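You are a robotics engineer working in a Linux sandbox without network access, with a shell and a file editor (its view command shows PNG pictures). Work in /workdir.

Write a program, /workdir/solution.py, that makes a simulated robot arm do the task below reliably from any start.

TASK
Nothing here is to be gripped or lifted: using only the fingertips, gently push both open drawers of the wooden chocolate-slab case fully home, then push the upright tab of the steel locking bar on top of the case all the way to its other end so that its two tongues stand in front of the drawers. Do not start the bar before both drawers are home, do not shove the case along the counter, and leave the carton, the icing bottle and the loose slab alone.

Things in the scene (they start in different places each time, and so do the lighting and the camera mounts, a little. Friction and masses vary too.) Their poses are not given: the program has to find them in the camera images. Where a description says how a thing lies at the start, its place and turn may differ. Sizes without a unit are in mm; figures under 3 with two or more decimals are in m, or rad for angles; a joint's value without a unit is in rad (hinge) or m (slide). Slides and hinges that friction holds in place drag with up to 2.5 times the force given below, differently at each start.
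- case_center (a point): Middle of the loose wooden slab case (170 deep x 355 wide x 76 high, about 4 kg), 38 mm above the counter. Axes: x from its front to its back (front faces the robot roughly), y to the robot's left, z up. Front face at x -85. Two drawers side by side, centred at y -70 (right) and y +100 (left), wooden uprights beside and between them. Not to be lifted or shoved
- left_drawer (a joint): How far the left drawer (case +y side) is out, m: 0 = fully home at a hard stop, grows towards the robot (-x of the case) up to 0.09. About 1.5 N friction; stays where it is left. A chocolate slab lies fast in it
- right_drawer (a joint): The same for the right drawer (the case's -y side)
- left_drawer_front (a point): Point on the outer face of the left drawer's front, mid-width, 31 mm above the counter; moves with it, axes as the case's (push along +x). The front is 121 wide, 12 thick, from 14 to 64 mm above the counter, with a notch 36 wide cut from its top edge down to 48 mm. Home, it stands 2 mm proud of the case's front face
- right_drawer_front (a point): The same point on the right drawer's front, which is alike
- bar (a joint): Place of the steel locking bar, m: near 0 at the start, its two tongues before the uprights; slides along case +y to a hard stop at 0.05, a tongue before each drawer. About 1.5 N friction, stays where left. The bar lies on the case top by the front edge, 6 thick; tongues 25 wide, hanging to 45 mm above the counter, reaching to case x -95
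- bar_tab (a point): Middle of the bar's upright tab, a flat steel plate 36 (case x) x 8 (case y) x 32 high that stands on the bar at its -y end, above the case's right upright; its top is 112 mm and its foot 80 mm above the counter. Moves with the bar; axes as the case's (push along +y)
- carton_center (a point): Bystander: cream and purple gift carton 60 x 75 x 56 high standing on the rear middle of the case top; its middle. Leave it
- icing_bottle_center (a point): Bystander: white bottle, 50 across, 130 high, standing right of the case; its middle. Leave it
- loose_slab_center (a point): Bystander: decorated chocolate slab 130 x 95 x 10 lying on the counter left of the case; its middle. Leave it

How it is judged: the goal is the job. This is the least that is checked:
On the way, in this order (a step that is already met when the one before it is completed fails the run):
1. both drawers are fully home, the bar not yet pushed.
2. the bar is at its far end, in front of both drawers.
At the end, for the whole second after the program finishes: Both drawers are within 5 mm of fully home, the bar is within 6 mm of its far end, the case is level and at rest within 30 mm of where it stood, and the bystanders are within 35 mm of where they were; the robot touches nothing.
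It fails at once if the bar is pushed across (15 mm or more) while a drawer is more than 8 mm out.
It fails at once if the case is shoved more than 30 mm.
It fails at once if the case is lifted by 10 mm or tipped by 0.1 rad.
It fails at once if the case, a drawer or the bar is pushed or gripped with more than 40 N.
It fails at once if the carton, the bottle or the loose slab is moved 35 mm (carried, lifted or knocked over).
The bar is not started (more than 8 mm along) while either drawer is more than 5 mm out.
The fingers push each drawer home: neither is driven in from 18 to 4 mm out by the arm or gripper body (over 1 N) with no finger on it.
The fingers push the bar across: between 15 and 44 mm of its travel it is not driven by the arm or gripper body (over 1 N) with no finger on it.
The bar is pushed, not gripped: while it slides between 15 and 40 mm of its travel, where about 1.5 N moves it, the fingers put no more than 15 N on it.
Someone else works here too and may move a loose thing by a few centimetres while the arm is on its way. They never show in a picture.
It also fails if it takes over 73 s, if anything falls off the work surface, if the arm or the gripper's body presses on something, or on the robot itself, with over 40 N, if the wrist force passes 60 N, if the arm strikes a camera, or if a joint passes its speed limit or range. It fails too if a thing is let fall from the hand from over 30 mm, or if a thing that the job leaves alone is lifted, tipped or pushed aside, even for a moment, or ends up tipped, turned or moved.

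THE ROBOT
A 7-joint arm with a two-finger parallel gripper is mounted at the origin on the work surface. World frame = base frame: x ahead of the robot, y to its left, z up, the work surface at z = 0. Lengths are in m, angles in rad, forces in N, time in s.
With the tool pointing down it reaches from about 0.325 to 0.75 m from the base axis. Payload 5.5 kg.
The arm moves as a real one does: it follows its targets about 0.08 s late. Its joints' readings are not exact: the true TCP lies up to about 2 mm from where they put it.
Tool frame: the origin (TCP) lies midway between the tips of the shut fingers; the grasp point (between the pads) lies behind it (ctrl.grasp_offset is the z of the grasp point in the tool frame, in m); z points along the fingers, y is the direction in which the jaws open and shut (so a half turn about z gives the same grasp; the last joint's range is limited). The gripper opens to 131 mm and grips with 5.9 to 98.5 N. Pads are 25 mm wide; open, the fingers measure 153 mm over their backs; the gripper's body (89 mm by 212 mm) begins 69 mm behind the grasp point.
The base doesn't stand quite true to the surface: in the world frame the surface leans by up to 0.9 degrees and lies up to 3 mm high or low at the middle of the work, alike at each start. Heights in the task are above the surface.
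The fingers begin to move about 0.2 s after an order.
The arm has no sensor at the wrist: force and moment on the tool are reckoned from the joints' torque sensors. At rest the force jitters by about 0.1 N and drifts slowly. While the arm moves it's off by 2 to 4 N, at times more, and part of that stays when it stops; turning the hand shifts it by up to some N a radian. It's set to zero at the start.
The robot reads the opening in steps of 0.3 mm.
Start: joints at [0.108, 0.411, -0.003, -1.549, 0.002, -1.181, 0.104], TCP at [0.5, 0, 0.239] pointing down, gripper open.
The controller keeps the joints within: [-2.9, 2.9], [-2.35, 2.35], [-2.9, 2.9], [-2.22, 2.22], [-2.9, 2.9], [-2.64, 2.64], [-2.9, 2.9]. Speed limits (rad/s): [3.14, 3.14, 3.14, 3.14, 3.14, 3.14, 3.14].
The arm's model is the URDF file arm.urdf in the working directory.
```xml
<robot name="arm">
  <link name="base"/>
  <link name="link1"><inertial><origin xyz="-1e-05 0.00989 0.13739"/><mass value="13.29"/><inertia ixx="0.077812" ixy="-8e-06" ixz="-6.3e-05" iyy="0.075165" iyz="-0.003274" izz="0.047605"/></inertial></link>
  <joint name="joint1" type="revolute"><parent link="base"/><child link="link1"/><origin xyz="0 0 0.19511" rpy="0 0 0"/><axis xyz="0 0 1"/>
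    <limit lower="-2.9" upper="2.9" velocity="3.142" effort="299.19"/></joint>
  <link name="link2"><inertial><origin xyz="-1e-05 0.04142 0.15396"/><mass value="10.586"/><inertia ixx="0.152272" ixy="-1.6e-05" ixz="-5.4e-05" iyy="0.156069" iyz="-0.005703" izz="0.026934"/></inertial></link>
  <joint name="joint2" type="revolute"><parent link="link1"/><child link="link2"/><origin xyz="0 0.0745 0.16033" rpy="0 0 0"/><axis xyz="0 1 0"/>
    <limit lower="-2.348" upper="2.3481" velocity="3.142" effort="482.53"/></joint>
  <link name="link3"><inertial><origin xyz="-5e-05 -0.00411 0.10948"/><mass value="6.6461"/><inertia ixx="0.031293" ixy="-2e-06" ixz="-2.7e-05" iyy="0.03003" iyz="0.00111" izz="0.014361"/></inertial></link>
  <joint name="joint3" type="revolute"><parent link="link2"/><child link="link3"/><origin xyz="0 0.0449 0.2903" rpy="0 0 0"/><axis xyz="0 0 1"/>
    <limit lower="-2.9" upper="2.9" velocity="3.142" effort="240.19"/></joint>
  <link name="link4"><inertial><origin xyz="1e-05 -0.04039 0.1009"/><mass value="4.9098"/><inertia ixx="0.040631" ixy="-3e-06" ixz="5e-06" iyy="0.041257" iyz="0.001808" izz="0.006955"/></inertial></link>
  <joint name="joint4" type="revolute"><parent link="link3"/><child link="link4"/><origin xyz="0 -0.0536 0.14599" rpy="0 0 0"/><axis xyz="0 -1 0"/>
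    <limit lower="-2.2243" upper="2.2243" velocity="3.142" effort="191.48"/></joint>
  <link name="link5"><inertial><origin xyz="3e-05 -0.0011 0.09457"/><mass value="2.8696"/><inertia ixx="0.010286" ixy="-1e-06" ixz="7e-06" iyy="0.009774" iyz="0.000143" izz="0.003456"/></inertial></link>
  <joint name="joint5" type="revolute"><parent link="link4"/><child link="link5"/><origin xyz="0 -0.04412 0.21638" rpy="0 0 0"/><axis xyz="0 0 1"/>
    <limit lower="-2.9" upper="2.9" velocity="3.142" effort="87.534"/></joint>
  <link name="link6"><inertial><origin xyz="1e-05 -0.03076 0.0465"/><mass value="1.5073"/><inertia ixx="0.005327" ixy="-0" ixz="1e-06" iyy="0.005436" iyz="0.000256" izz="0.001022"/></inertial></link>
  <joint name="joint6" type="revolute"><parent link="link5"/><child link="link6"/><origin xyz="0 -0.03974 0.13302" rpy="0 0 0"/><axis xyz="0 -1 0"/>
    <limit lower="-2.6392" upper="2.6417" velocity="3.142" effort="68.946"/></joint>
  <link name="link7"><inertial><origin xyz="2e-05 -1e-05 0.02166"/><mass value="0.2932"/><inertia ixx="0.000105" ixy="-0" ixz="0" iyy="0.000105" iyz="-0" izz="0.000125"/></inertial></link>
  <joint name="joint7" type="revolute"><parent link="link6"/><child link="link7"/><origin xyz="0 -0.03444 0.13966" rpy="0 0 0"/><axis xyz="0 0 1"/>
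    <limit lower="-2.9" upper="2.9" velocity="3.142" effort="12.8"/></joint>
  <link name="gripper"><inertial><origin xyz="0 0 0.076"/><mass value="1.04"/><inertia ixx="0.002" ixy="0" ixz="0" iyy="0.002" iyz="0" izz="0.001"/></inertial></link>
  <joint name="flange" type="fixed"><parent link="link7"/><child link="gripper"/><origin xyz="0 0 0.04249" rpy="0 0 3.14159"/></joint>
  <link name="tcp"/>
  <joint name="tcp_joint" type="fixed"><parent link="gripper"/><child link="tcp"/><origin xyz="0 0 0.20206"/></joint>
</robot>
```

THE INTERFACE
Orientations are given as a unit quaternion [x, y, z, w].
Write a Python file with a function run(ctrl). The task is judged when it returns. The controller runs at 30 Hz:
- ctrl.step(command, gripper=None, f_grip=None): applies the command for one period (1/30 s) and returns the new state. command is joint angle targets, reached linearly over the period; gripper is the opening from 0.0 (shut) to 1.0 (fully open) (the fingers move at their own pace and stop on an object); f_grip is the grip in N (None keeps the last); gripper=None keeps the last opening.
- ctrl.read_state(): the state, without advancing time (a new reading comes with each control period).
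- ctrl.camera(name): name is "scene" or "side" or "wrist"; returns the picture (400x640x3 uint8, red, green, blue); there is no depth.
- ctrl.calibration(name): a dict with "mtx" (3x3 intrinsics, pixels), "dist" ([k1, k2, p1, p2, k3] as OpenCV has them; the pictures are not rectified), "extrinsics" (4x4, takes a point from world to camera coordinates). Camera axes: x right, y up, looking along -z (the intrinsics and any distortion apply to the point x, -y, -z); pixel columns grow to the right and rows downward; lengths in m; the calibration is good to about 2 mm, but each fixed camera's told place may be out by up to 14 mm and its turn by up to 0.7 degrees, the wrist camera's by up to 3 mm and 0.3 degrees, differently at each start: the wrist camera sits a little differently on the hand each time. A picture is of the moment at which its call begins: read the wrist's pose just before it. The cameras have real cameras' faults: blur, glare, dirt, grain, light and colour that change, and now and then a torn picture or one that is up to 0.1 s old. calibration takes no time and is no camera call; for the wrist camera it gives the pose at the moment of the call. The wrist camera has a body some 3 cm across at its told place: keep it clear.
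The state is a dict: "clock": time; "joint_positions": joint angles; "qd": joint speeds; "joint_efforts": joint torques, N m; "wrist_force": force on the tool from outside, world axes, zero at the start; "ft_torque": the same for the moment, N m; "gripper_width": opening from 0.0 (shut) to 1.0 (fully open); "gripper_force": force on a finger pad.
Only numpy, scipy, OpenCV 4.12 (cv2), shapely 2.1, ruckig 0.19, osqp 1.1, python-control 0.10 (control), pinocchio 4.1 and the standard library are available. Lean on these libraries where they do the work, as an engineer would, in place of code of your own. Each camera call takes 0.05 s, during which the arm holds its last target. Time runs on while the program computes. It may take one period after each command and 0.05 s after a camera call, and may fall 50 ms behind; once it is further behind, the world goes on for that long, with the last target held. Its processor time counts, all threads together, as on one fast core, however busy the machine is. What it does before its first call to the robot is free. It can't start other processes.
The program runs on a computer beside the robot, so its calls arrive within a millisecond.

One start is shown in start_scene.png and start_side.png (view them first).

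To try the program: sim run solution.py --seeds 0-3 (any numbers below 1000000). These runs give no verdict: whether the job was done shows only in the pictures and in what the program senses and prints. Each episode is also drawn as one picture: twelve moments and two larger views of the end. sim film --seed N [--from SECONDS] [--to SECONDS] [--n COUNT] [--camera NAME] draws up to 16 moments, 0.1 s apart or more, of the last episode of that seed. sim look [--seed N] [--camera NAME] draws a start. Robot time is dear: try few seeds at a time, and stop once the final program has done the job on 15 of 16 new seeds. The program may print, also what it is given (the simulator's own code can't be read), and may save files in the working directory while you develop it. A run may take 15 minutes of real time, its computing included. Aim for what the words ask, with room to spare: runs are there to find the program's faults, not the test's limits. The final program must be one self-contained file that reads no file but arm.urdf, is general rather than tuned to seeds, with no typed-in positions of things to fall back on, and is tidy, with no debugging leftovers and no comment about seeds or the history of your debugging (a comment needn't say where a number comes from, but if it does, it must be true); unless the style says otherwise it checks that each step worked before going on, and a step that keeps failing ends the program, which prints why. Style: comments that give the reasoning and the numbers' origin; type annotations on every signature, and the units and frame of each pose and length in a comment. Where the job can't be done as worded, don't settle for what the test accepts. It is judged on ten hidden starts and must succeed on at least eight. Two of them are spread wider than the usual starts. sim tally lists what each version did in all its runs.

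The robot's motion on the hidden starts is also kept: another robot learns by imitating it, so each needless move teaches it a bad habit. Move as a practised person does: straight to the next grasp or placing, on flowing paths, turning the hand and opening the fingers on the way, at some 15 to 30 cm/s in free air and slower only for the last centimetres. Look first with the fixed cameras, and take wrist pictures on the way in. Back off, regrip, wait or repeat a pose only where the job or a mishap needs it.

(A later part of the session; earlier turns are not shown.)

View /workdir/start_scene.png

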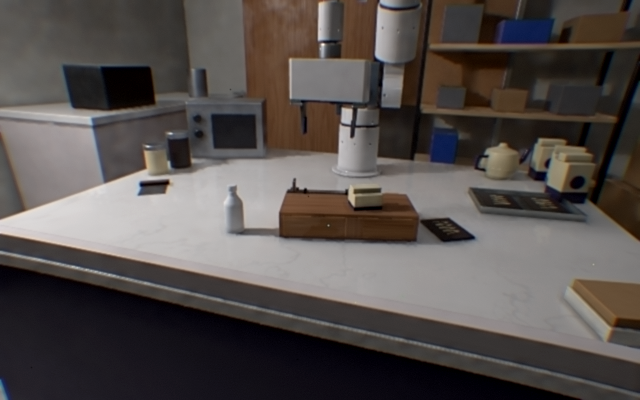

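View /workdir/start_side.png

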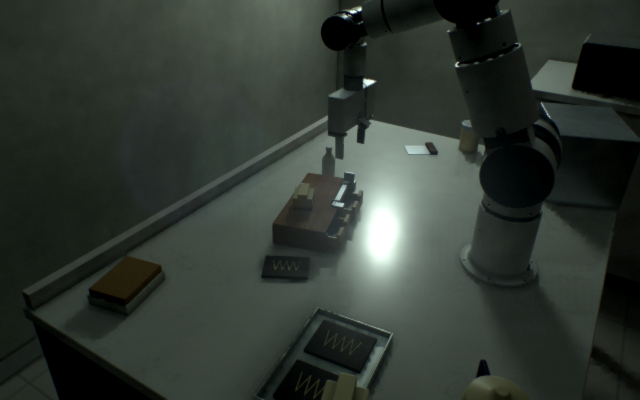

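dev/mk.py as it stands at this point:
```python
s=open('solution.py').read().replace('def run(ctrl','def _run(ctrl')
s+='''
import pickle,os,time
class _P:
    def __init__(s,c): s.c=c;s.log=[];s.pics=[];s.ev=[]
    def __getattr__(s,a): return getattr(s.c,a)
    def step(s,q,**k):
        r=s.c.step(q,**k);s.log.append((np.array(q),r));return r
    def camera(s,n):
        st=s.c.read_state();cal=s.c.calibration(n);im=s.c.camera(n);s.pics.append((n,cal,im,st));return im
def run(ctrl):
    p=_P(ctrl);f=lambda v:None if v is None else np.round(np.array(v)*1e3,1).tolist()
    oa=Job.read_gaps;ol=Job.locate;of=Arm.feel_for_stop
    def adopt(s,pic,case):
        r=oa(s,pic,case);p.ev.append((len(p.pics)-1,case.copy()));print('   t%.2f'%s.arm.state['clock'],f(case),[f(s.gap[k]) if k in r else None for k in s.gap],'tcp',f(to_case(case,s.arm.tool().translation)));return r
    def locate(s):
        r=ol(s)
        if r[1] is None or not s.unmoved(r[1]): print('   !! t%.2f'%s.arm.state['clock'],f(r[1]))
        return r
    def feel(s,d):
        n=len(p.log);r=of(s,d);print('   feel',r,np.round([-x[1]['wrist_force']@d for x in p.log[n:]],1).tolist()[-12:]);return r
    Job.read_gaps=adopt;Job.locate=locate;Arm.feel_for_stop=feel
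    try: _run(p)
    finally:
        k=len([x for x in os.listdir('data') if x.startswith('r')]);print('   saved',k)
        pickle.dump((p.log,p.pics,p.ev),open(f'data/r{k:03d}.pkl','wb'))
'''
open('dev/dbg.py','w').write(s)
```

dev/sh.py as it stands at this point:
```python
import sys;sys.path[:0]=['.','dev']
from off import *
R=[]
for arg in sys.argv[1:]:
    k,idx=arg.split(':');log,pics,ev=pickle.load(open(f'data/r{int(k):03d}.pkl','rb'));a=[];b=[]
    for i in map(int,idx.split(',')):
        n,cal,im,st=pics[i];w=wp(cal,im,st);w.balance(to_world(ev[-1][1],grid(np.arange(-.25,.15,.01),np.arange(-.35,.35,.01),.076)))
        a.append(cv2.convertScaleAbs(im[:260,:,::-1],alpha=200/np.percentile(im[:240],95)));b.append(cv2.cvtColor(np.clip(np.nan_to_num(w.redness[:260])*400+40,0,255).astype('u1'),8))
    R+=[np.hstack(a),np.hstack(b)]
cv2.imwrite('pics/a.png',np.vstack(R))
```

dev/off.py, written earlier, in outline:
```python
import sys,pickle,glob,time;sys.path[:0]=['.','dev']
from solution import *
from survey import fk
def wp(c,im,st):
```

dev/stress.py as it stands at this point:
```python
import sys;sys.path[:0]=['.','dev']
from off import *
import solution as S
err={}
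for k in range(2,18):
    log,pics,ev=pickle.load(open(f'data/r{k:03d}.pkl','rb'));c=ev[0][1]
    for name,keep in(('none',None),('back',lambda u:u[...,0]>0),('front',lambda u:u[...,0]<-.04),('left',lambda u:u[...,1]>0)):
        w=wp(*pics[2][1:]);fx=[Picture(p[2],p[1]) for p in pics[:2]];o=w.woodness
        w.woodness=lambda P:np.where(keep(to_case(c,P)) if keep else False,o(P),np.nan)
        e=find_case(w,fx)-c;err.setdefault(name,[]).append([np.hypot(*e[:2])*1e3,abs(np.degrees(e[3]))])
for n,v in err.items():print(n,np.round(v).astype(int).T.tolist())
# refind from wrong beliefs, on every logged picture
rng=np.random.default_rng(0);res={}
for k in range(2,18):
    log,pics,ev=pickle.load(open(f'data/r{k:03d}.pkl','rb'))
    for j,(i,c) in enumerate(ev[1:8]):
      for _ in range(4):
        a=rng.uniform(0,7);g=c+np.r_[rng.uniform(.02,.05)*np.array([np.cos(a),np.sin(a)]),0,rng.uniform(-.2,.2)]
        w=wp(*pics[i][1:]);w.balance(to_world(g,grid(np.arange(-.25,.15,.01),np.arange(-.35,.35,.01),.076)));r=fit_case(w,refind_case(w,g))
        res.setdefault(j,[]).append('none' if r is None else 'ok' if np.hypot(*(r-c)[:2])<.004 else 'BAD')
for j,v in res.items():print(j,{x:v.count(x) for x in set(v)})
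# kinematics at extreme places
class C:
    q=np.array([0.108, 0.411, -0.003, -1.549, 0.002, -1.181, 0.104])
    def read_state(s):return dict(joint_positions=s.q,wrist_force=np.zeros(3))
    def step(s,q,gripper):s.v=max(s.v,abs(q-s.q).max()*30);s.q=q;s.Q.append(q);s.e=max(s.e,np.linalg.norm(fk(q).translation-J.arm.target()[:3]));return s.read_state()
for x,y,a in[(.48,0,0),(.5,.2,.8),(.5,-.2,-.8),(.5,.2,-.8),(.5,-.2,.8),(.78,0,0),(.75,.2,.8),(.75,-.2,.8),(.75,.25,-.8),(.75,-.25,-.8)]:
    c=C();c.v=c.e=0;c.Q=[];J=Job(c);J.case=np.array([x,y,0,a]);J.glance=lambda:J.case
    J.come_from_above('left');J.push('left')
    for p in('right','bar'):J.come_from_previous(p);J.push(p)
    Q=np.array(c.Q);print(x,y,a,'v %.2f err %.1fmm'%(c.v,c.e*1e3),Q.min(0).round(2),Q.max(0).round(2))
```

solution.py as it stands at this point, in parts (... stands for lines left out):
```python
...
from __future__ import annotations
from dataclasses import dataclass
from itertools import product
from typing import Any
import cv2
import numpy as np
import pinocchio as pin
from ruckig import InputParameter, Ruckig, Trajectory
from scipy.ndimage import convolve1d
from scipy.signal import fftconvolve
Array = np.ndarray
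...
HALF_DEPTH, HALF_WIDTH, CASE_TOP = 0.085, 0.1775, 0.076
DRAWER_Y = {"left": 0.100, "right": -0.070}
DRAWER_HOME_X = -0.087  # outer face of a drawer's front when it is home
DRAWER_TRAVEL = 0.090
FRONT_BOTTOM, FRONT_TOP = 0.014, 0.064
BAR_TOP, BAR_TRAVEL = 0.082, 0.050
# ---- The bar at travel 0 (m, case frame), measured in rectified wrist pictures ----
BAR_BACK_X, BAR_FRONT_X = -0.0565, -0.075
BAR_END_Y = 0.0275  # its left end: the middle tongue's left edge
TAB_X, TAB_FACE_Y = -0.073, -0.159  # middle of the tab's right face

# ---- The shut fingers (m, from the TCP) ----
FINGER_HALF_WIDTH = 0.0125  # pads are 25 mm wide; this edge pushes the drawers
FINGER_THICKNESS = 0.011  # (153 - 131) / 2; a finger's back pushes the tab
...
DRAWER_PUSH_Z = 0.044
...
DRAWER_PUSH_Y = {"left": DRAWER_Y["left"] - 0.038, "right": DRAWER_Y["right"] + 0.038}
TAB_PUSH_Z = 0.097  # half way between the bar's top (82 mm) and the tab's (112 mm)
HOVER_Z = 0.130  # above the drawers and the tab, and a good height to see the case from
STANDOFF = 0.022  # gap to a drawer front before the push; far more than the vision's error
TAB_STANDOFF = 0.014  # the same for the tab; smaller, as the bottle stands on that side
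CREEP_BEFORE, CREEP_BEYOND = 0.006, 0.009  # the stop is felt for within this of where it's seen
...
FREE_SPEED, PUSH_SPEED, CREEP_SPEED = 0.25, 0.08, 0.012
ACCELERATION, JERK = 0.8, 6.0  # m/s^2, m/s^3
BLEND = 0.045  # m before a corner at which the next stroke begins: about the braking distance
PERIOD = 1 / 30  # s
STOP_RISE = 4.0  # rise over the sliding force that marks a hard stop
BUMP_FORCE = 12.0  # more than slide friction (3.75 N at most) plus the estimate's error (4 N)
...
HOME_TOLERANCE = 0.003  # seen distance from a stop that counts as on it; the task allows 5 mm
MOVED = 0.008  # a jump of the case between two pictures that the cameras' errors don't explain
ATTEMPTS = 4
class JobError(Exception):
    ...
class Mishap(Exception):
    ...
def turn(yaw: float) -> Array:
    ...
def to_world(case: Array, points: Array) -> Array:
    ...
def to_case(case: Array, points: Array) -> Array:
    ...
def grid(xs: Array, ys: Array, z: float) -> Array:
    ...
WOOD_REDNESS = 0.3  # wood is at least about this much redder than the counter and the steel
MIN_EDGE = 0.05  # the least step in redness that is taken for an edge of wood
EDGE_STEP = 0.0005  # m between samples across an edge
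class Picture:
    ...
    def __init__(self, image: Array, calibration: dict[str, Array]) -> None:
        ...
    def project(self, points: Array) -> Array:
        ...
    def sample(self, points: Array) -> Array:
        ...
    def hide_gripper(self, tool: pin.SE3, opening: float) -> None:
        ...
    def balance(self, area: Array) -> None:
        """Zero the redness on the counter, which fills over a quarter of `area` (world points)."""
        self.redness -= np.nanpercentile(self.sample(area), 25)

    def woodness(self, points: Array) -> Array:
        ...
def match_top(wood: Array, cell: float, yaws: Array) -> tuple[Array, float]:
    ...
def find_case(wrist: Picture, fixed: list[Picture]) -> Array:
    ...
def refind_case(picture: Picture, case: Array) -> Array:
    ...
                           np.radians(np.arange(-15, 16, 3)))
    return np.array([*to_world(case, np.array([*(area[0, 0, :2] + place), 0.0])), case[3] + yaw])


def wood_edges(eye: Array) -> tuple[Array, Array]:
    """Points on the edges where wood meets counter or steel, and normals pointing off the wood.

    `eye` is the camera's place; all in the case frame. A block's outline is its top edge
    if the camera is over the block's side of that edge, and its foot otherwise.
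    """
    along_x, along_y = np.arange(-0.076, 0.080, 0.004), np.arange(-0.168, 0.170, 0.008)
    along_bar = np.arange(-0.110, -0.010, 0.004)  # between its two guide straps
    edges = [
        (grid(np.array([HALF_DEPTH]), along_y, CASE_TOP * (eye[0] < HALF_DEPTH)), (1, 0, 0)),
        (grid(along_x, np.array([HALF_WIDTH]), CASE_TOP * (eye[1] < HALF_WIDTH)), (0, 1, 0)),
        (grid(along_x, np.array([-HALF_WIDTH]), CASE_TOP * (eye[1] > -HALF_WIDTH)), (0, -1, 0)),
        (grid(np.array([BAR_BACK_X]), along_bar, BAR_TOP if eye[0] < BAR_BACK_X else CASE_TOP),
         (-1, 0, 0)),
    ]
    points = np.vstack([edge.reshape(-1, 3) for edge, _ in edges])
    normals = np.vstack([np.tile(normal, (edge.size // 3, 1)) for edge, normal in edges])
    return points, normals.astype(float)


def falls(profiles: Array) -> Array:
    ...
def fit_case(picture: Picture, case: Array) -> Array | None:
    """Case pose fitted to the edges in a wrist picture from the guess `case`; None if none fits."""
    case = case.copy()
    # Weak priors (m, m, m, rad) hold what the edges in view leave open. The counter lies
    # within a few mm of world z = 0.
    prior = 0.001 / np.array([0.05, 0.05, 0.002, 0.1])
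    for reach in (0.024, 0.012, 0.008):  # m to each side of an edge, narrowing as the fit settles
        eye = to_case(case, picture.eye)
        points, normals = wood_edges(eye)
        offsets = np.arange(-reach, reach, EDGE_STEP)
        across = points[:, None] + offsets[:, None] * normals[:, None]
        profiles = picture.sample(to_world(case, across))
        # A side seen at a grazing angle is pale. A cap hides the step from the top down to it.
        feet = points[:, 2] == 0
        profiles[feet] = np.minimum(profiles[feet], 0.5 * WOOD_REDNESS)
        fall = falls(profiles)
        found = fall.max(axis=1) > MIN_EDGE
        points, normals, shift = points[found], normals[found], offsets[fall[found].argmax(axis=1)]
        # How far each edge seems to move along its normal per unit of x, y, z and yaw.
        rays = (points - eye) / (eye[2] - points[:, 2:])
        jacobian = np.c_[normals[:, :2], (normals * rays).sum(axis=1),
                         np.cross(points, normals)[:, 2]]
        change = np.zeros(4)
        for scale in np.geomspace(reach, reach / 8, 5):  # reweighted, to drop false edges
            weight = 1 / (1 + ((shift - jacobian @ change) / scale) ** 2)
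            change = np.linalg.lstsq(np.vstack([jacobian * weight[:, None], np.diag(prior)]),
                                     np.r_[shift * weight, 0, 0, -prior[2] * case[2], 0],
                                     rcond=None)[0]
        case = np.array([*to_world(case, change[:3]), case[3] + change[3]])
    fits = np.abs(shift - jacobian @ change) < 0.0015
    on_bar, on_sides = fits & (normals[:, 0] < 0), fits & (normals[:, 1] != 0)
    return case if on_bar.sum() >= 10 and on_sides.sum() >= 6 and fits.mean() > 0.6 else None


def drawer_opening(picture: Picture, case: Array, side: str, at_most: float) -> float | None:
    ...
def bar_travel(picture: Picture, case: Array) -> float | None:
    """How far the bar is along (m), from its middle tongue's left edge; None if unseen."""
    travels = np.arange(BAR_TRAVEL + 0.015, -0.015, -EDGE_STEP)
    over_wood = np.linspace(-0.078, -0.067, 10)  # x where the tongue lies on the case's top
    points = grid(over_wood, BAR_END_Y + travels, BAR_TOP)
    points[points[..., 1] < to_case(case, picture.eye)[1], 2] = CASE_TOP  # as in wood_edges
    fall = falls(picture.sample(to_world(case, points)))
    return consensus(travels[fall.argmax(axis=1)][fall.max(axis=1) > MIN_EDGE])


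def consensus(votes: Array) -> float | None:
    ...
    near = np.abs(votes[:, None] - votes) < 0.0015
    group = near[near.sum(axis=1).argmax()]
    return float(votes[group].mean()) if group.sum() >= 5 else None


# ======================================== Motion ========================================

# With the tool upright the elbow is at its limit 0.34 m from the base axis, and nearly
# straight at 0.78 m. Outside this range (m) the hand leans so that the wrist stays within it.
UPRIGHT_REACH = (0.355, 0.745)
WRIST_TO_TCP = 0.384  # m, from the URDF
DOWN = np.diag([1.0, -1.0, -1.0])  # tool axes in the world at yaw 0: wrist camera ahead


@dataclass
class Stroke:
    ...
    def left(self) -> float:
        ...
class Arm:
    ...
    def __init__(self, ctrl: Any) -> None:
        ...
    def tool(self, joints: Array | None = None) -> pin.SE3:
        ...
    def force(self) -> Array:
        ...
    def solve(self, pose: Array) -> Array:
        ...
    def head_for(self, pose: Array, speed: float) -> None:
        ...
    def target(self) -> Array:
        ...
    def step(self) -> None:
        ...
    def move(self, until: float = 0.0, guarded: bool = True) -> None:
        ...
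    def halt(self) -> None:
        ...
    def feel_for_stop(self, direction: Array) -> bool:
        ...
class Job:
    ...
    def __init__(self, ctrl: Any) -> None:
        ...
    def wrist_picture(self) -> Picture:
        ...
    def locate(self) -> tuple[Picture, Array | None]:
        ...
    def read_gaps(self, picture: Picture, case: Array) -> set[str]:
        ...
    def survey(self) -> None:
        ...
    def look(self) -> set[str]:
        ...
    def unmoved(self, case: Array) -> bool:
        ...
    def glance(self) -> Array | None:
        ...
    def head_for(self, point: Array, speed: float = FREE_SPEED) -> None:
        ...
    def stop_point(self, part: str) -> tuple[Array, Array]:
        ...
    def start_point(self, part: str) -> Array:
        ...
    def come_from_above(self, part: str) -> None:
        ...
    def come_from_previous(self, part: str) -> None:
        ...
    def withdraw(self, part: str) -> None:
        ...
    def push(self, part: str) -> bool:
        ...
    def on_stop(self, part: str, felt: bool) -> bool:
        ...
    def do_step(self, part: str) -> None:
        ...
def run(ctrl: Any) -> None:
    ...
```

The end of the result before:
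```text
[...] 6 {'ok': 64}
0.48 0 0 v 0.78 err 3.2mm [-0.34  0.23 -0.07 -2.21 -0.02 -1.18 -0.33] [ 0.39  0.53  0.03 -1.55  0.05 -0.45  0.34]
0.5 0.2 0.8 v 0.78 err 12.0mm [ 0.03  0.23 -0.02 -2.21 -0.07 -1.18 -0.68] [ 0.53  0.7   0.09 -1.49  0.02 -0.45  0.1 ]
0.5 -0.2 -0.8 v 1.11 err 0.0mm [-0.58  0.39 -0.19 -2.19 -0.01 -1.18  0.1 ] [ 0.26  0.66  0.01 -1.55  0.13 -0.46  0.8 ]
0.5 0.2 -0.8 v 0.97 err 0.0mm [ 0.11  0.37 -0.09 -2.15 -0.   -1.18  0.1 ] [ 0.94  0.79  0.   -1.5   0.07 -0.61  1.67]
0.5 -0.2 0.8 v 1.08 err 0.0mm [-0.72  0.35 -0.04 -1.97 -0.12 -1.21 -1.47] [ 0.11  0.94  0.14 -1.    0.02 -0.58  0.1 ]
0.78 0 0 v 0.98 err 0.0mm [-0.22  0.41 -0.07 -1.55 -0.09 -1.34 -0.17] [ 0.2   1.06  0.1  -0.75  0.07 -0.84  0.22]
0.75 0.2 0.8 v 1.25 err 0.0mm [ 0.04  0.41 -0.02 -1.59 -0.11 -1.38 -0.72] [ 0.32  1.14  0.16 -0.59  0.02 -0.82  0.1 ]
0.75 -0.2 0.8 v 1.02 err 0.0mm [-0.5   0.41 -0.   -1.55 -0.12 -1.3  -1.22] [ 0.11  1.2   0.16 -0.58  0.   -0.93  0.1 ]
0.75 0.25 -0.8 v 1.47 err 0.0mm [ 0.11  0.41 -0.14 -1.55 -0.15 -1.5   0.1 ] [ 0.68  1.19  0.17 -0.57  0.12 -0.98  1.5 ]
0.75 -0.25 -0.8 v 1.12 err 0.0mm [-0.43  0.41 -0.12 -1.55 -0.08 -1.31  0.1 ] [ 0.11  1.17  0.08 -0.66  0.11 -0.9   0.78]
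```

```bash
cd /workdir; sed -i 's/UPRIGHT_REACH = (0.355, 0.745)/UPRIGHT_REACH = (0.375, 0.745)/; s/^# With the tool upright the elbow is at its limit 0.34 m from the base axis/# With the tool upright the elbow is at its limit 0.35 m from the base axis/' solution.py; python3 dev/stress.py | tail -10 | cut -c1-75; python3 dev/mk.py; cp dev/dbg.py dev/dbg_mv.py; cat >> dev/dbg_mv.py <<'E'
_s=Job.survey;_c=Job.come_from_previous
def _survey(s): _s(s);s.case=s.case+[.03,.02,0,.1]
def _cfp(s,part):
    s.case=s.case+(np.r_[turn(s.case[3])@[-.02,-.02,0],0] if part=='right' else np.r_[turn(s.case[3])@[-.015,-.025,0],0]);_c(s,part)
Job.survey=_survey;Job.come_from_previous=_cfp
E
sim run dev/dbg_mv.py --seeds 20-21; sim run dev/dbg.py --seeds 12,4,5 | grep -v -e drawn -e feel
```

```text
0.48 0 0 v 0.78 err 0.0mm [-0.34  0.25 -0.07 -2.17 -0.02 -1.18 -0.33] [ 0.3
0.5 0.2 0.8 v 0.78 err 0.0mm [ 0.03  0.24 -0.   -2.18 -0.07 -1.18 -0.68] [ 
0.5 -0.2 -0.8 v 1.11 err 0.0mm [-0.58  0.4  -0.19 -2.14 -0.   -1.18  0.1 ] 
0.5 0.2 -0.8 v 0.97 err 0.0mm [ 0.11  0.4  -0.08 -2.1  -0.   -1.18  0.1 ] [
0.5 -0.2 0.8 v 1.08 err 0.0mm [-0.72  0.35 -0.04 -1.97 -0.12 -1.21 -1.47] [
0.78 0 0 v 0.98 err 0.0mm [-0.22  0.41 -0.07 -1.55 -0.09 -1.34 -0.17] [ 0.2
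0.75 0.2 0.8 v 1.25 err 0.0mm [ 0.04  0.41 -0.02 -1.59 -0.11 -1.38 -0.72] [
0.75 -0.2 0.8 v 1.02 err 0.0mm [-0.5   0.41 -0.   -1.55 -0.12 -1.3  -1.22] 
0.75 0.25 -0.8 v 1.47 err 0.0mm [ 0.11  0.41 -0.14 -1.55 -0.15 -1.5   0.1 ]
0.75 -0.25 -0.8 v 1.12 err 0.0mm [-0.43  0.41 -0.12 -1.55 -0.08 -1.31  0.1 
seed 20: ran (14.57 s)
  peaks (forces smoothed over 0.04 s; joint_speed as a share of its limit): {'wrist_N': 10.04, 'joint_speed': 0.25}
  printed:
       t0.10 [653.1, -3.0, -1.8, -265.7] [70.3, 27.3, 47.5] tcp [-148.8, -36.3, 240.1]
       !! t0.82 [653.7, -2.8, -2.9, -266.7]
       !! t0.87 [653.9, -2.8, -2.8, -271.5]
       !! t0.92 [654.1, -3.2, -2.3, -274.0]
       !! t1.00 [654.3, -4.1, -1.7, -273.5]
       t1.00 [654.3, -4.1, -1.7, -273.5] [72.3, 27.9, 48.1] tcp [-167.5, 41.9, 162.9]
       t1.05 [654.2, -3.9, -1.7, -275.5] [72.2, 27.5, 48.1] tcp [-167.6, 40.8, 162.9]
       t2.27 [654.6, -3.3, -1.1, -270.6] [None, 25.5, 50.0] tcp [-157.4, 61.7, 43.7]
       feel True [1.2, 1.6, 1.5, 1.7, 1.9, 1.4, 1.1, 0.8, 2.8, 4.8, 5.7, 7.7]
       t3.45 [652.6, -3.3, -0.3, -268.0] [-0.9, None, 49.5] tcp [-100.1, 62.7, 42.4]
    left: on its stop (-0.9 mm from it)
       !! t4.67 [654.3, -4.2, 0.0, -269.7]
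       !! t4.72 [654.4, -3.9, 0.0, -268.1]
       !! t4.77 [654.0, -3.5, -0.0, -267.2]
       !! t4.85 [653.9, -3.3, 0.0, -268.9]
       t4.85 [653.9, -3.3, 0.0, -268.9] [0.7, 25.1, 48.2] tcp [-152.6, -52.1, 45.0]
    right, attempt 1: the case has been moved
       t5.83 [654.2, -3.2, 1.1, -276.1] [0.8, 26.8, 49.3] tcp [-163.7, -54.1, 128.7]
       t5.88 [654.0, -3.0, 1.1, -272.2] [0.5, 26.7, 49.2] tcp [-164.0, -53.9, 128.6]
       t5.93 [654.3, -3.2, 1.0, -276.6] [1.2, 26.9, 49.5] tcp [-164.3, -54.7, 128.7]
       t6.82 [654.1, -3.2, 0.3, -265.7] [0.5, 25.0, 48.5] tcp [-140.6, -29.3, 43.8]
       feel True [4.1, 4.0, 4.1, 3.1, 3.1, 3.4, 3.7, 3.9, 4.2, 6.1, 7.8, 9.2]
       t7.87 [652.5, -3.0, 0.5, -265.0] [-2.1, -1.9, 48.5] tcp [-99.6, -30.7, 44.2]
    right: on its stop (-1.9 mm from it)
       !! t9.45 [652.6, -3.9, 1.6, -266.5]
       !! t9.50 [652.4, -3.8, 1.3, -265.3]
       !! t9.55 [652.3, -3.6, 1.0, -265.4]
       !! t9.63 [652.4, -3.9, 1.5, -266.6]
       t9.63 [652.4, -3.9, 1.5, -266.6] [-2.7, -1.6, 47.5] tcp [-88.3, -198.3, 97.0]
    bar, attempt 1: the case has been moved
       t10.38 [652.7, -3.7, 0.6, -266.9] [-2.3, -1.3, 46.6] tcp [-87.3, -212.3, 131.4]
       t10.43 [652.8, -3.7, 0.3, -266.7] [-2.4, -1.1, 46.2] tcp [-88.1, -212.6, 131.6]
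       t10.48 [652.5, -3.8, 0.9, -266.4] [-3.1, -1.2, 46.9] tcp [-88.5, -212.9, 130.7]
       t11.10 [652.7, -3.0, 1.7, -267.2] [-2.3, -1.2, 48.8] tcp [-74.9, -180.1, 94.5]
       feel True [3.0, 3.1, 2.9, 2.7, 3.0, 3.1, 3.2, 5.5, 5.5, 6.5, 7.8, 8.5]
       t12.52 [652.5, -3.3, 1.2, -266.5] [-2.0, -0.7, -0.5] tcp [-72.2, -120.3, 96.7]
    bar: on its stop (-0.5 mm from it)
    Done: both drawers are home and the bar is across.
       saved 19
seed 21: ran (15.32 s)
  peaks (forces smoothed over 0.04 s; joint_speed as a share of its limit): {'wrist_N': 10.3, 'joint_speed': 0.2}
  printed:
       t0.10 [601.4, 13.3, -0.9, -6.7] [36.8, 34.6, 44.5] tcp [-101.3, -12.9, 239.2]
       !! t0.75 [601.0, 14.1, -1.6, -5.1]
       !! t0.80 [600.9, 14.1, -1.6, -5.2]
       !! t0.85 [601.1, 13.7, -1.1, -6.2]
       !! t0.93 [601.7, 13.3, -0.5, -8.6]
       t0.93 [601.7, 13.3, -0.5, -8.6] [37.2, 35.1, 44.1] tcp [-122.9, 41.5, 167.1]
       t1.22 [601.5, 13.6, -0.6, -8.5] [37.0, 34.8, 44.1] tcp [-124.4, 45.0, 165.5]
       t2.10 [601.4, 14.7, 0.3, -1.5] [36.0, 35.2, 44.6] tcp [-150.8, 62.2, 42.7]
       feel True [3.3, 3.2, 2.8, 3.3, 3.2, 3.3, 3.1, 3.1, 5.2, 6.8, 7.9, 9.3]
       t3.25 [599.2, 14.1, -0.0, 9.2] [None, None, 43.8] tcp [-98.3, 62.9, 43.1]
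       t3.30 [599.2, 14.1, 0.1, 10.5] [None, None, 43.7] tcp [-98.2, 63.0, 43.1]
    left: on its stop (2.3 mm from it)
       !! t4.58 [602.0, 14.2, -0.0, -5.1]
       !! t4.63 [601.7, 14.2, -0.0, -5.2]
       !! t4.68 [601.4, 14.2, -0.0, -5.1]
       !! t4.77 [601.2, 14.0, -0.0, -4.2]
       t4.77 [601.2, 14.0, -0.0, -4.2] [-1.1, 34.7, 44.0] tcp [-162.0, -53.2, 44.5]
    right, attempt 1: the case has been moved
       t5.75 [601.4, 14.4, 1.7, -8.3] [-2.9, 34.3, 46.1] tcp [-173.3, -52.8, 127.6]
       t5.80 [601.4, 14.3, 1.6, -8.9] [-3.0, 34.2, 46.0] tcp [-173.4, -53.1, 127.8]
       t5.85 [601.4, 14.4, 1.7, -9.3] [-2.8, 34.1, 46.1] tcp [-173.5, -53.4, 127.8]
       t6.73 [601.8, 13.5, -0.4, -5.7] [-0.4, 35.5, 43.5] tcp [-147.9, -29.8, 45.4]
       feel True [0.6, 0.4, 0.7, 0.6, 0.4, 1.0, 0.8, 0.5, 2.4, 3.8, 4.7, 6.4]
       t7.82 [600.1, 13.5, -0.5, -9.4] [-1.6, -2.1, 43.9] tcp [-100.0, -31.2, 45.7]
    right: on its stop (-2.1 mm from it)
       !! t9.37 [600.5, 12.6, 1.8, -5.6]
       !! t9.42 [600.2, 12.7, 2.0, -4.8]
       !! t9.47 [600.2, 12.8, 1.7, -4.1]
       !! t9.55 [600.3, 12.6, 1.5, -5.0]
       t9.55 [600.3, 12.6, 1.5, -5.0] [-3.9, -2.3, 45.3] tcp [-90.5, -195.6, 95.9]
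    bar, attempt 1: the case has been moved
       t10.33 [600.5, 12.5, 1.2, -7.2] [-3.6, -2.2, 45.1] tcp [-90.5, -210.9, 130.9]
       t10.38 [600.4, 12.6, 1.2, -6.1] [-3.6, -2.0, 45.1] tcp [-91.4, -210.6, 130.5]
       t10.43 [600.4, 12.5, 1.5, -6.6] [-3.4, -2.0, 45.5] tcp [-91.2, -210.2, 130.3]
       t11.05 [600.0, 13.5, 2.3, -6.0] [-5.0, -2.5, 46.6] tcp [-72.3, -176.3, 95.0]
       feel True [3.6, 3.7, 4.0, 3.5, 3.4, 3.6, 2.9, 5.5, 5.9, 6.9, 8.5, 9.3]
       !! t12.63 None
       !! t12.68 None
       !! t12.73 None
       !! t12.78 None
    bar, attempt 2: the case can't be made out in the wrist pictures
       t13.53 [601.1, 13.5, -0.4, -10.2] [-3.1, -1.2, -0.2] tcp [-72.4, -131.4, 133.2]
    bar: on its stop (-0.2 mm from it)
    Done: both drawers are home and the bar is across.
       saved 18
seed 20 drawn, picture: /workdir/pics/film_33_20.png
seed 21 drawn, picture: /workdir/pics/film_33_21.png
2 run
seed 12: ran (11.23 s)
  peaks (forces smoothed over 0.04 s; joint_speed as a share of its limit): {'wrist_N': 12.22, 'joint_speed': 0.27}
  printed:
       t0.10 [711.1, 59.7, 3.1, -455.1] [51.0, 74.8, 50.0] tcp [-163.9, -145.5, 235.1]
       t1.15 [711.5, 59.0, -0.7, -453.6] [51.9, 76.2, 49.0] tcp [-170.5, 13.2, 162.0]
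       t2.10 [711.6, 58.0, 0.4, -449.2] [52.2, None, 51.0] tcp [-159.1, 64.3, 45.5]
       t3.35 [709.6, 58.6, 0.6, -448.2] [-1.4, None, 50.5] tcp [-101.0, 65.2, 43.7]
    left: on its stop (-1.4 mm from it)
       t5.03 [711.2, 57.9, 1.3, -445.6] [-0.7, None, 49.0] tcp [-160.7, -31.2, 43.7]
       t6.38 [709.9, 58.8, 1.7, -446.8] [-2.0, -1.6, 49.5] tcp [-100.6, -32.5, 42.5]
    right: on its stop (-1.6 mm from it)
       t7.83 [710.0, 57.2, 3.2, -447.7] [-1.7, -1.3, 48.0] tcp [-73.3, -180.5, 97.4]
       t9.15 [710.2, 58.3, 2.6, -448.5] [-1.1, -1.0, -0.3] tcp [-73.4, -120.8, 95.9]
    bar: on its stop (-0.3 mm from it)
    Done: both drawers are home and the bar is across.
       saved 22
seed 4: ran (11.33 s)
  peaks (forces smoothed over 0.04 s; joint_speed as a share of its limit): {'wrist_N': 11.19, 'joint_speed': 0.24}
  printed:
       t0.10 [668.3, 1.5, -3.8, -213.8] [78.7, 75.9, 48.7] tcp [-164.4, -36.2, 242.1]
       t0.82 [669.1, 1.8, -5.4, -217.8] [79.8, 76.4, 49.1] tcp [-184.2, 25.8, 179.1]
       t2.13 [667.6, -1.7, -0.0, -206.2] [None, None, 46.3] tcp [-156.1, 67.2, 39.5]
       t3.38 [667.0, 1.2, -3.3, -211.7] [-2.0, None, 50.1] tcp [-99.6, 64.6, 42.4]
    left: on its stop (-2.0 mm from it)
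       t5.07 [668.8, 1.0, -3.0, -209.8] [-1.2, None, 48.7] tcp [-161.0, -31.6, 43.9]
       t6.45 [667.6, 2.1, -1.8, -213.3] [-1.9, -2.6, 50.7] tcp [-100.0, -32.8, 42.3]
    right: on its stop (-2.6 mm from it)
       t7.93 [667.0, 0.2, 0.2, -214.9] [-2.9, -2.4, 50.9] tcp [-73.4, -181.5, 97.3]
       t9.25 [667.2, 1.2, -0.2, -215.1] [-2.5, -2.5, 2.4] tcp [-72.3, -120.6, 95.4]
    bar: on its stop (2.4 mm from it)
    Done: both drawers are home and the bar is across.
       saved 21
seed 5: ran (10.87 s)
  peaks (forces smoothed over 0.04 s; joint_speed as a share of its limit): {'wrist_N': 10.13, 'joint_speed': 0.23}
  printed:
       t0.10 [600.2, 148.3, -1.5, -299.6] [46.1, 50.9, 45.5] tcp [-52.3, -170.3, 239.7]
       t1.35 [599.3, 148.3, -3.4, -295.6] [45.7, 51.8, 45.3] tcp [-144.9, 18.7, 156.2]
       t2.23 [600.3, 147.6, -3.0, -299.0] [46.9, 52.8, 47.2] tcp [-160.6, 62.5, 44.8]
       t3.38 [597.9, 148.0, -2.2, -293.7] [-3.4, None, 46.1] tcp [-100.8, 63.1, 43.4]
    left: on its stop (-3.4 mm from it)
       t4.67 [600.8, 147.2, -1.7, -304.6] [0.6, 52.0, 46.5] tcp [-160.4, -35.4, 45.8]
       t5.95 [598.5, 147.9, -1.7, -298.4] [-2.4, -2.2, 46.0] tcp [-101.3, -32.9, 43.2]
    right: on its stop (-2.2 mm from it)
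       t7.33 [599.7, 147.0, 0.5, -301.2] [-2.9, -2.2, 47.5] tcp [-75.5, -179.1, 97.0]
       t8.82 [599.8, 147.4, -1.3, -302.5] [-1.5, -0.9, -0.3] tcp [-74.1, -119.4, 96.5]
    bar: on its stop (-0.3 mm from it)
    Done: both drawers are home and the bar is across.
       saved 20
3 run
```

```bash
cd /workdir; python3 -c "
import pickle
l,p,e=pickle.load(open('data/r018.pkl','rb'));print([(i,round(x[3]['clock'],2)) for i,x in enumerate(p)])"; python3 dev/sh.py 18:9,28,32 21:4,5,9
```

View /workdir/pics/a.png

```text
[(0, 0.0), (1, 0.05), (2, 0.1), (3, 0.75), (4, 0.8), (5, 0.85), (6, 0.93), (7, 1.22), (8, 2.1), (9, 3.25), (10, 3.3), (11, 4.58), (12, 4.63), (13, 4.68), (14, 4.77), (15, 5.75), (16, 5.8), (17, 5.85), (18, 6.73), (19, 7.82), (20, 9.37), (21, 9.42), (22, 9.47), (23, 9.55), (24, 10.33), (25, 10.38), (26, 10.43), (27, 11.05), (28, 12.63), (29, 12.68), (30, 12.73), (31, 12.78), (32, 13.53)]
```

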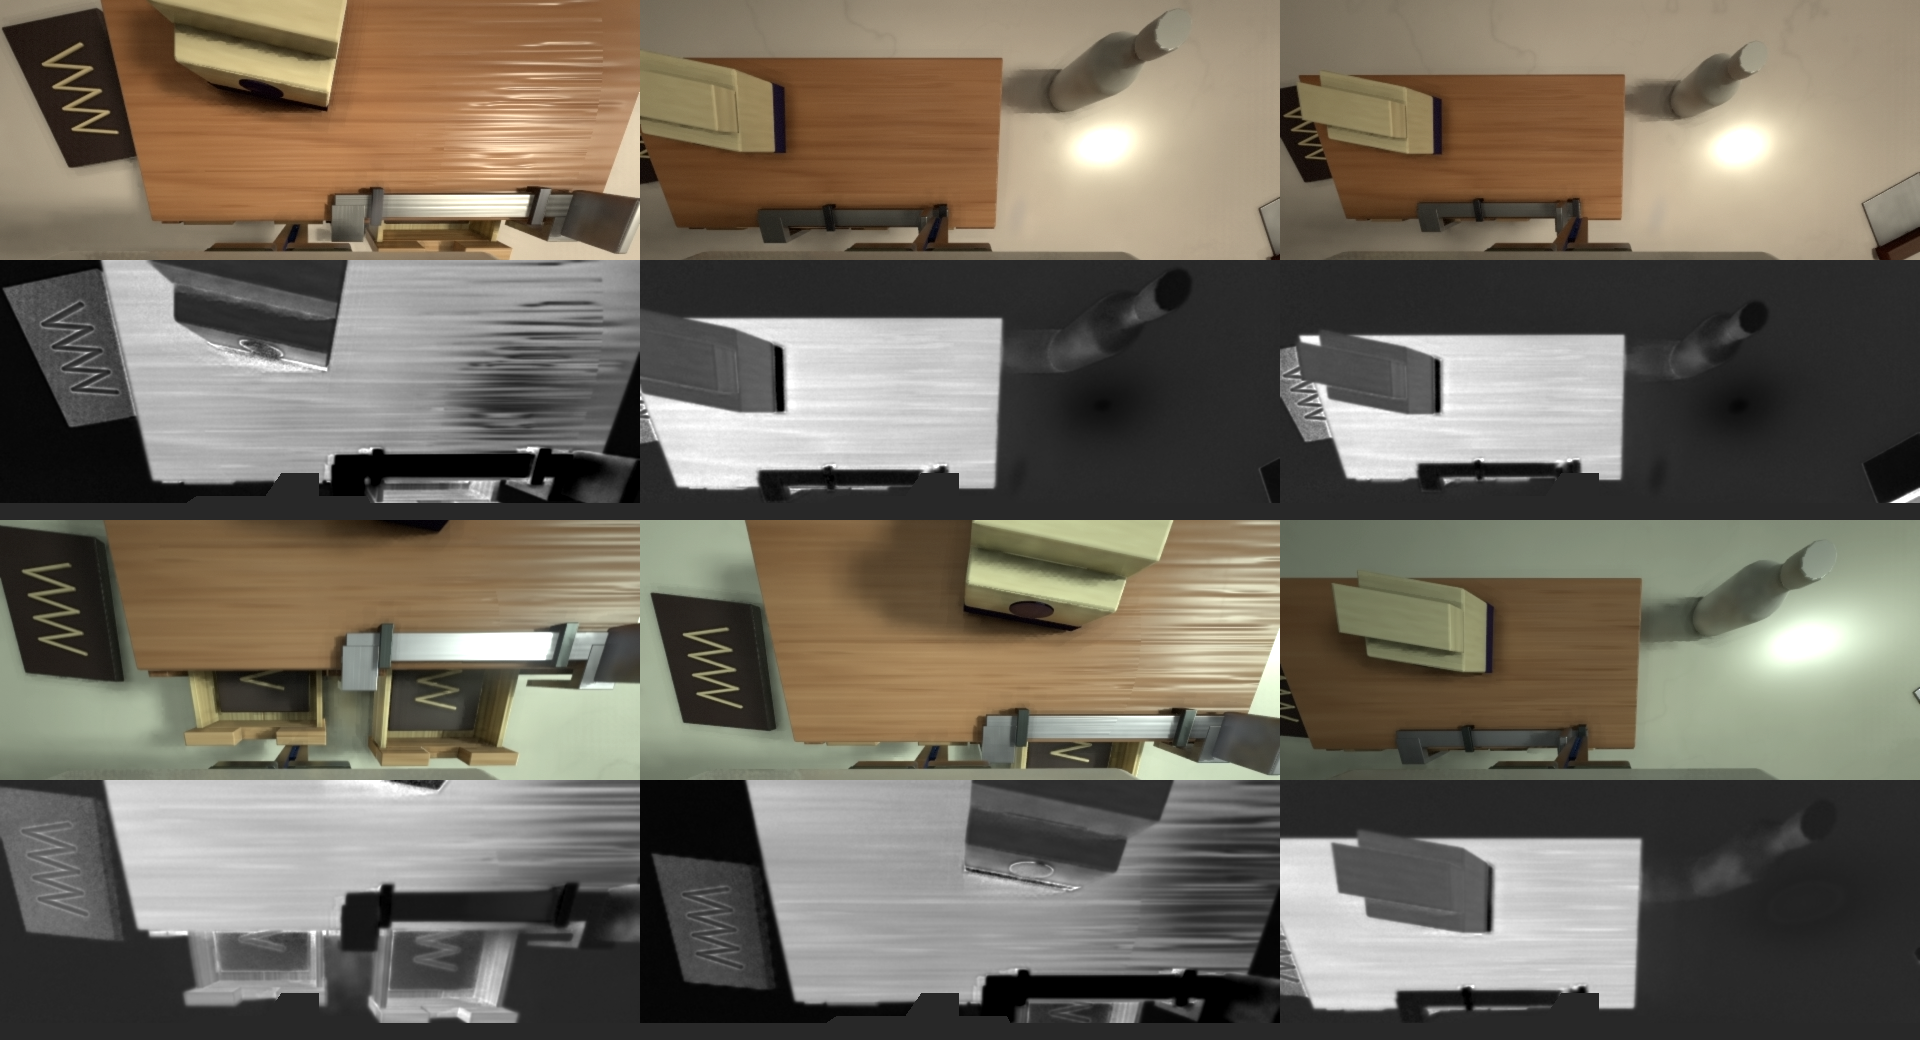

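```bash
cd /workdir; cat > dev/d2.py <<'E'
import sys;sys.path[:0]=['.','dev']
from off import *
src=open('solution.py').read().replace("    on_bar, on_sides = ",'    print("   ",[(int((m:=(normals[:,:2]==n).all(1)).sum()),int((fits&m).sum()),np.round((shift-jacobian@change)[m]*1e3).astype(int).tolist()) for n in ((1,0),(0,1),(0,-1),(-1,0))],f(case))\n    on_bar, on_sides = ')
exec(src)
log,pics,ev=pickle.load(open('data/r018.pkl','rb'));c=ev[-1][1]
for i in (9,28):
    w=wp(*pics[i][1:]);w.balance(to_world(c,grid(np.arange(-.25,.15,.01),np.arange(-.35,.35,.01),.076)));r=refind_case(w,c);print(f(c),f(r));fit_case(w,r)
E
python3 dev/d2.py
```

```text
[601.1  13.5  -0.4 -10.2] [601.1  13.5  -0.4 -62.5]
    [(0, 0, []), (37, 34, [-4, 0, 0, 0, 0, 0, 0, 0, 0, 0, -1, -1, 0, 0, 1, 1, 1, -1, 1, 1, 1, 1, 1, 1, 1, 1, 1, 1, 1, 0, 0, 0, 0, -1, -1, -2, -2]), (18, 17, [4, -1, -1, -1, -1, -1, 0, 0, 0, 0, 0, 0, 0, 0, 0, 0, 1, -1]), (25, 25, [0, 0, -1, 0, 1, 1, 1, 0, 0, 0, 0, 0, 0, 0, 0, 0, 0, 0, 0, 0, 0, -1, -1, -1, -1])] [599.2  14.1  -0.    8.9]
[601.1  13.5  -0.4 -10.2] [601.1  13.5  -0.4 -10.2]
    [(39, 37, [1, 1, 1, 1, 1, 1, 1, 1, 1, 1, 0, 0, 0, 0, 0, 0, 0, 0, 0, 0, 0, 0, 0, 0, 0, 0, 0, 0, 0, 0, 0, 0, 0, 0, 1, 1, 1, 3, 4]), (24, 16, [-1, -1, -1, -1, -1, -1, -1, -1, -1, -1, -1, -1, -1, 4, 4, 4, 4, 4, 0, 4, 0, -3, 0, -3]), (39, 39, [0, 0, 0, 0, 0, 0, -1, 0, 0, 0, 0, 0, -1, 0, 0, 0, 0, -1, -1, -1, 0, 0, 0, 0, 0, 0, 0, 0, 0, 0, 0, 0, 0, 0, 0, 0, 0, 0, 0]), (25, 4, [1, 1, 1, 1, 2, 2, 2, 2, 2, 2, 2, 2, 2, 2, 2, 2, 2, 2, 2, 2, 2, 2, 2, 2, 2])] [601.1  13.6  -0.4  -9.6]
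```

```bash
cd /workdir; python3 - <<'E'
s=open('solution.py').read()
def R(a,b):
    global s
    assert a in s,a
    s=s.replace(a,b)
R('''along_bar, BAR_TOP if eye[0] < BAR_BACK_X else CASE_TOP),
         (-1, 0, 0)),''','''along_bar, BAR_TOP), (-1, 0, 0)),''')
R('''    `eye` is the camera's place; all in the case frame. A block's outline is its top edge
    if the camera is over the block's side of that edge, and its foot otherwise.
''','''    `eye` is the camera's place; all in the case frame. The wood ends at a side's foot if the
    camera sees that side, and at its top edge if not. The bar's sides mirror the wood, so
    there it always ends at the top edge.
''')
R('''    points[points[..., 1] < to_case(case, picture.eye)[1], 2] = CASE_TOP  # as in wood_edges
''','')
R("fills over a quarter of `area`","fills over an eighth of `area`");R("self.sample(area), 25)","self.sample(area), 12)")
R("fits = np.abs(shift - jacobian @ change) < 0.0015","fits = np.abs(shift - jacobian @ change) < 0.002")
R("BAR_BACK_X, BAR_FRONT_X = -0.0565","BAR_BACK_X, BAR_FRONT_X = -0.057")
open('solution.py','w').write(s)
E
cat > dev/rep2.py <<'E'
import sys;sys.path[:0]=['.','dev']
from off import *
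fail=0;n=0;home=[];end=[];dev=[];tx=[]
for k in range(2,len(glob.glob('data/r*.pkl'))):
    log,pics,ev=pickle.load(open(f'data/r{k:03d}.pkl','rb'));c0=ev[0][1];o=[]
    for i in range(3,len(pics)):
        w=wp(*pics[i][1:]);w.balance(to_world(c0,grid(np.arange(-.25,.15,.01),np.arange(-.35,.35,.01),.076)));c=fit_case(w,refind_case(w,c0));n+=1
        x=to_case(c0,fk(pics[i][3]['joint_positions']).translation)*1e3
        if c is None: print('fail',k,i,x.round());continue
        dev.append(np.r_[to_case(c0,c[:3]),c[3]-c0[3]]*1e3)
        if x[0]>-105 and x[2]<50:
            d=drawer_opening(w,c,'left' if x[1]>0 else 'right',0.002);home.append(np.nan if d is None else d*1e3);tx.append(to_case(c,fk(pics[i][3]['joint_positions']).translation)[0]*1e3)
        if -130<x[1]<-110 and abs(x[2]-97)<6:
            b=bar_travel(w,c);end.append(np.nan if b is None else 50-b*1e3)
print(n);print('home',np.sort(home).round(1));print('bar',np.sort(end).round(1));print('tcp x',np.percentile(tx,[0,10,50,90,100]).round(1));print(np.percentile(dev,[0,5,50,95,100],axis=0).round(1))
E
python3 dev/rep2.py; python3 dev/stress.py | head -11
```

```text
fail 6 3 [-118.   77.  175.]
fail 13 6 [-194.  -37.   42.]
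fail 13 9 [-187.  -35.   43.]
fail 13 16 [-188.  -33.   42.]
230
home [-3.3 -3.2 -2.2 -2.1 -2.  -2.  -2.  -1.9 -1.9 -1.8 -1.6 -1.3 -1.2 -0.9
 -0.8 -0.8 -0.8 -0.7 -0.6 -0.5 -0.5 -0.5 -0.5 -0.5 -0.5 -0.4 -0.4 -0.4
 -0.4 -0.4 -0.3 -0.3 -0.2 -0.2 -0.2 -0.2  0.   0.   0.   0.   0.   0.
  0.   0.1  0.2  0.3  0.3  0.6  0.8  0.9  1.   1.2  1.9  3.   nan  nan]
bar [-1.4 -1.3 -1.3 -1.2 -1.2 -1.1 -1.1 -1.  -0.9 -0.9 -0.9 -0.9 -0.8 -0.8
 -0.7 -0.4 -0.4 -0.3 -0.3  0.   0.5  1.1]
tcp x [-104.4 -102.4 -101.3  -99.5  -99. ]
[[ -2.7  -6.2  -3.8 -12.2]
 [ -0.7  -1.9  -2.7  -5.6]
 [  0.7  -0.3   0.1   0.6]
 [  2.1   1.    2.6   9.3]
 [  3.6   3.6   3.8  15.5]]
none [[22, 21, 22, 9, 10, 24, 6, 20, 8, 11, 37, 31, 13, 45, 38, 26], [1, 2, 1, 1, 0, 0, 1, 12, 5, 0, 3, 2, 5, 7, 1, 1]]
back [[5, 3, 5, 3, 5, 2, 3, 4, 3, 1, 10, 9, 6, 1, 2, 6], [1, 2, 1, 1, 0, 0, 1, 0, 1, 0, 5, 2, 1, 1, 1, 5]]
front [[12, 7, 7, 4, 0, 15, 7, 4, 4, 6, 18, 25, 3, 15, 25, 5], [1, 2, 3, 1, 0, 0, 1, 0, 1, 0, 1, 2, 1, 1, 1, 1]]
left [[12, 14, 7, 3, 5, 2, 2, 2, 3, 7, 20, 24, 11, 1, 10, 21], [5, 6, 5, 3, 4, 0, 3, 0, 1, 4, 3, 2, 5, 1, 5, 3]]
0 {'ok': 60, 'none': 4}
1 {'BAD': 2, 'ok': 62}
2 {'ok': 64}
3 {'ok': 63, 'none': 1}
4 {'ok': 64}
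5 {'ok': 64}
6 {'ok': 64}
```

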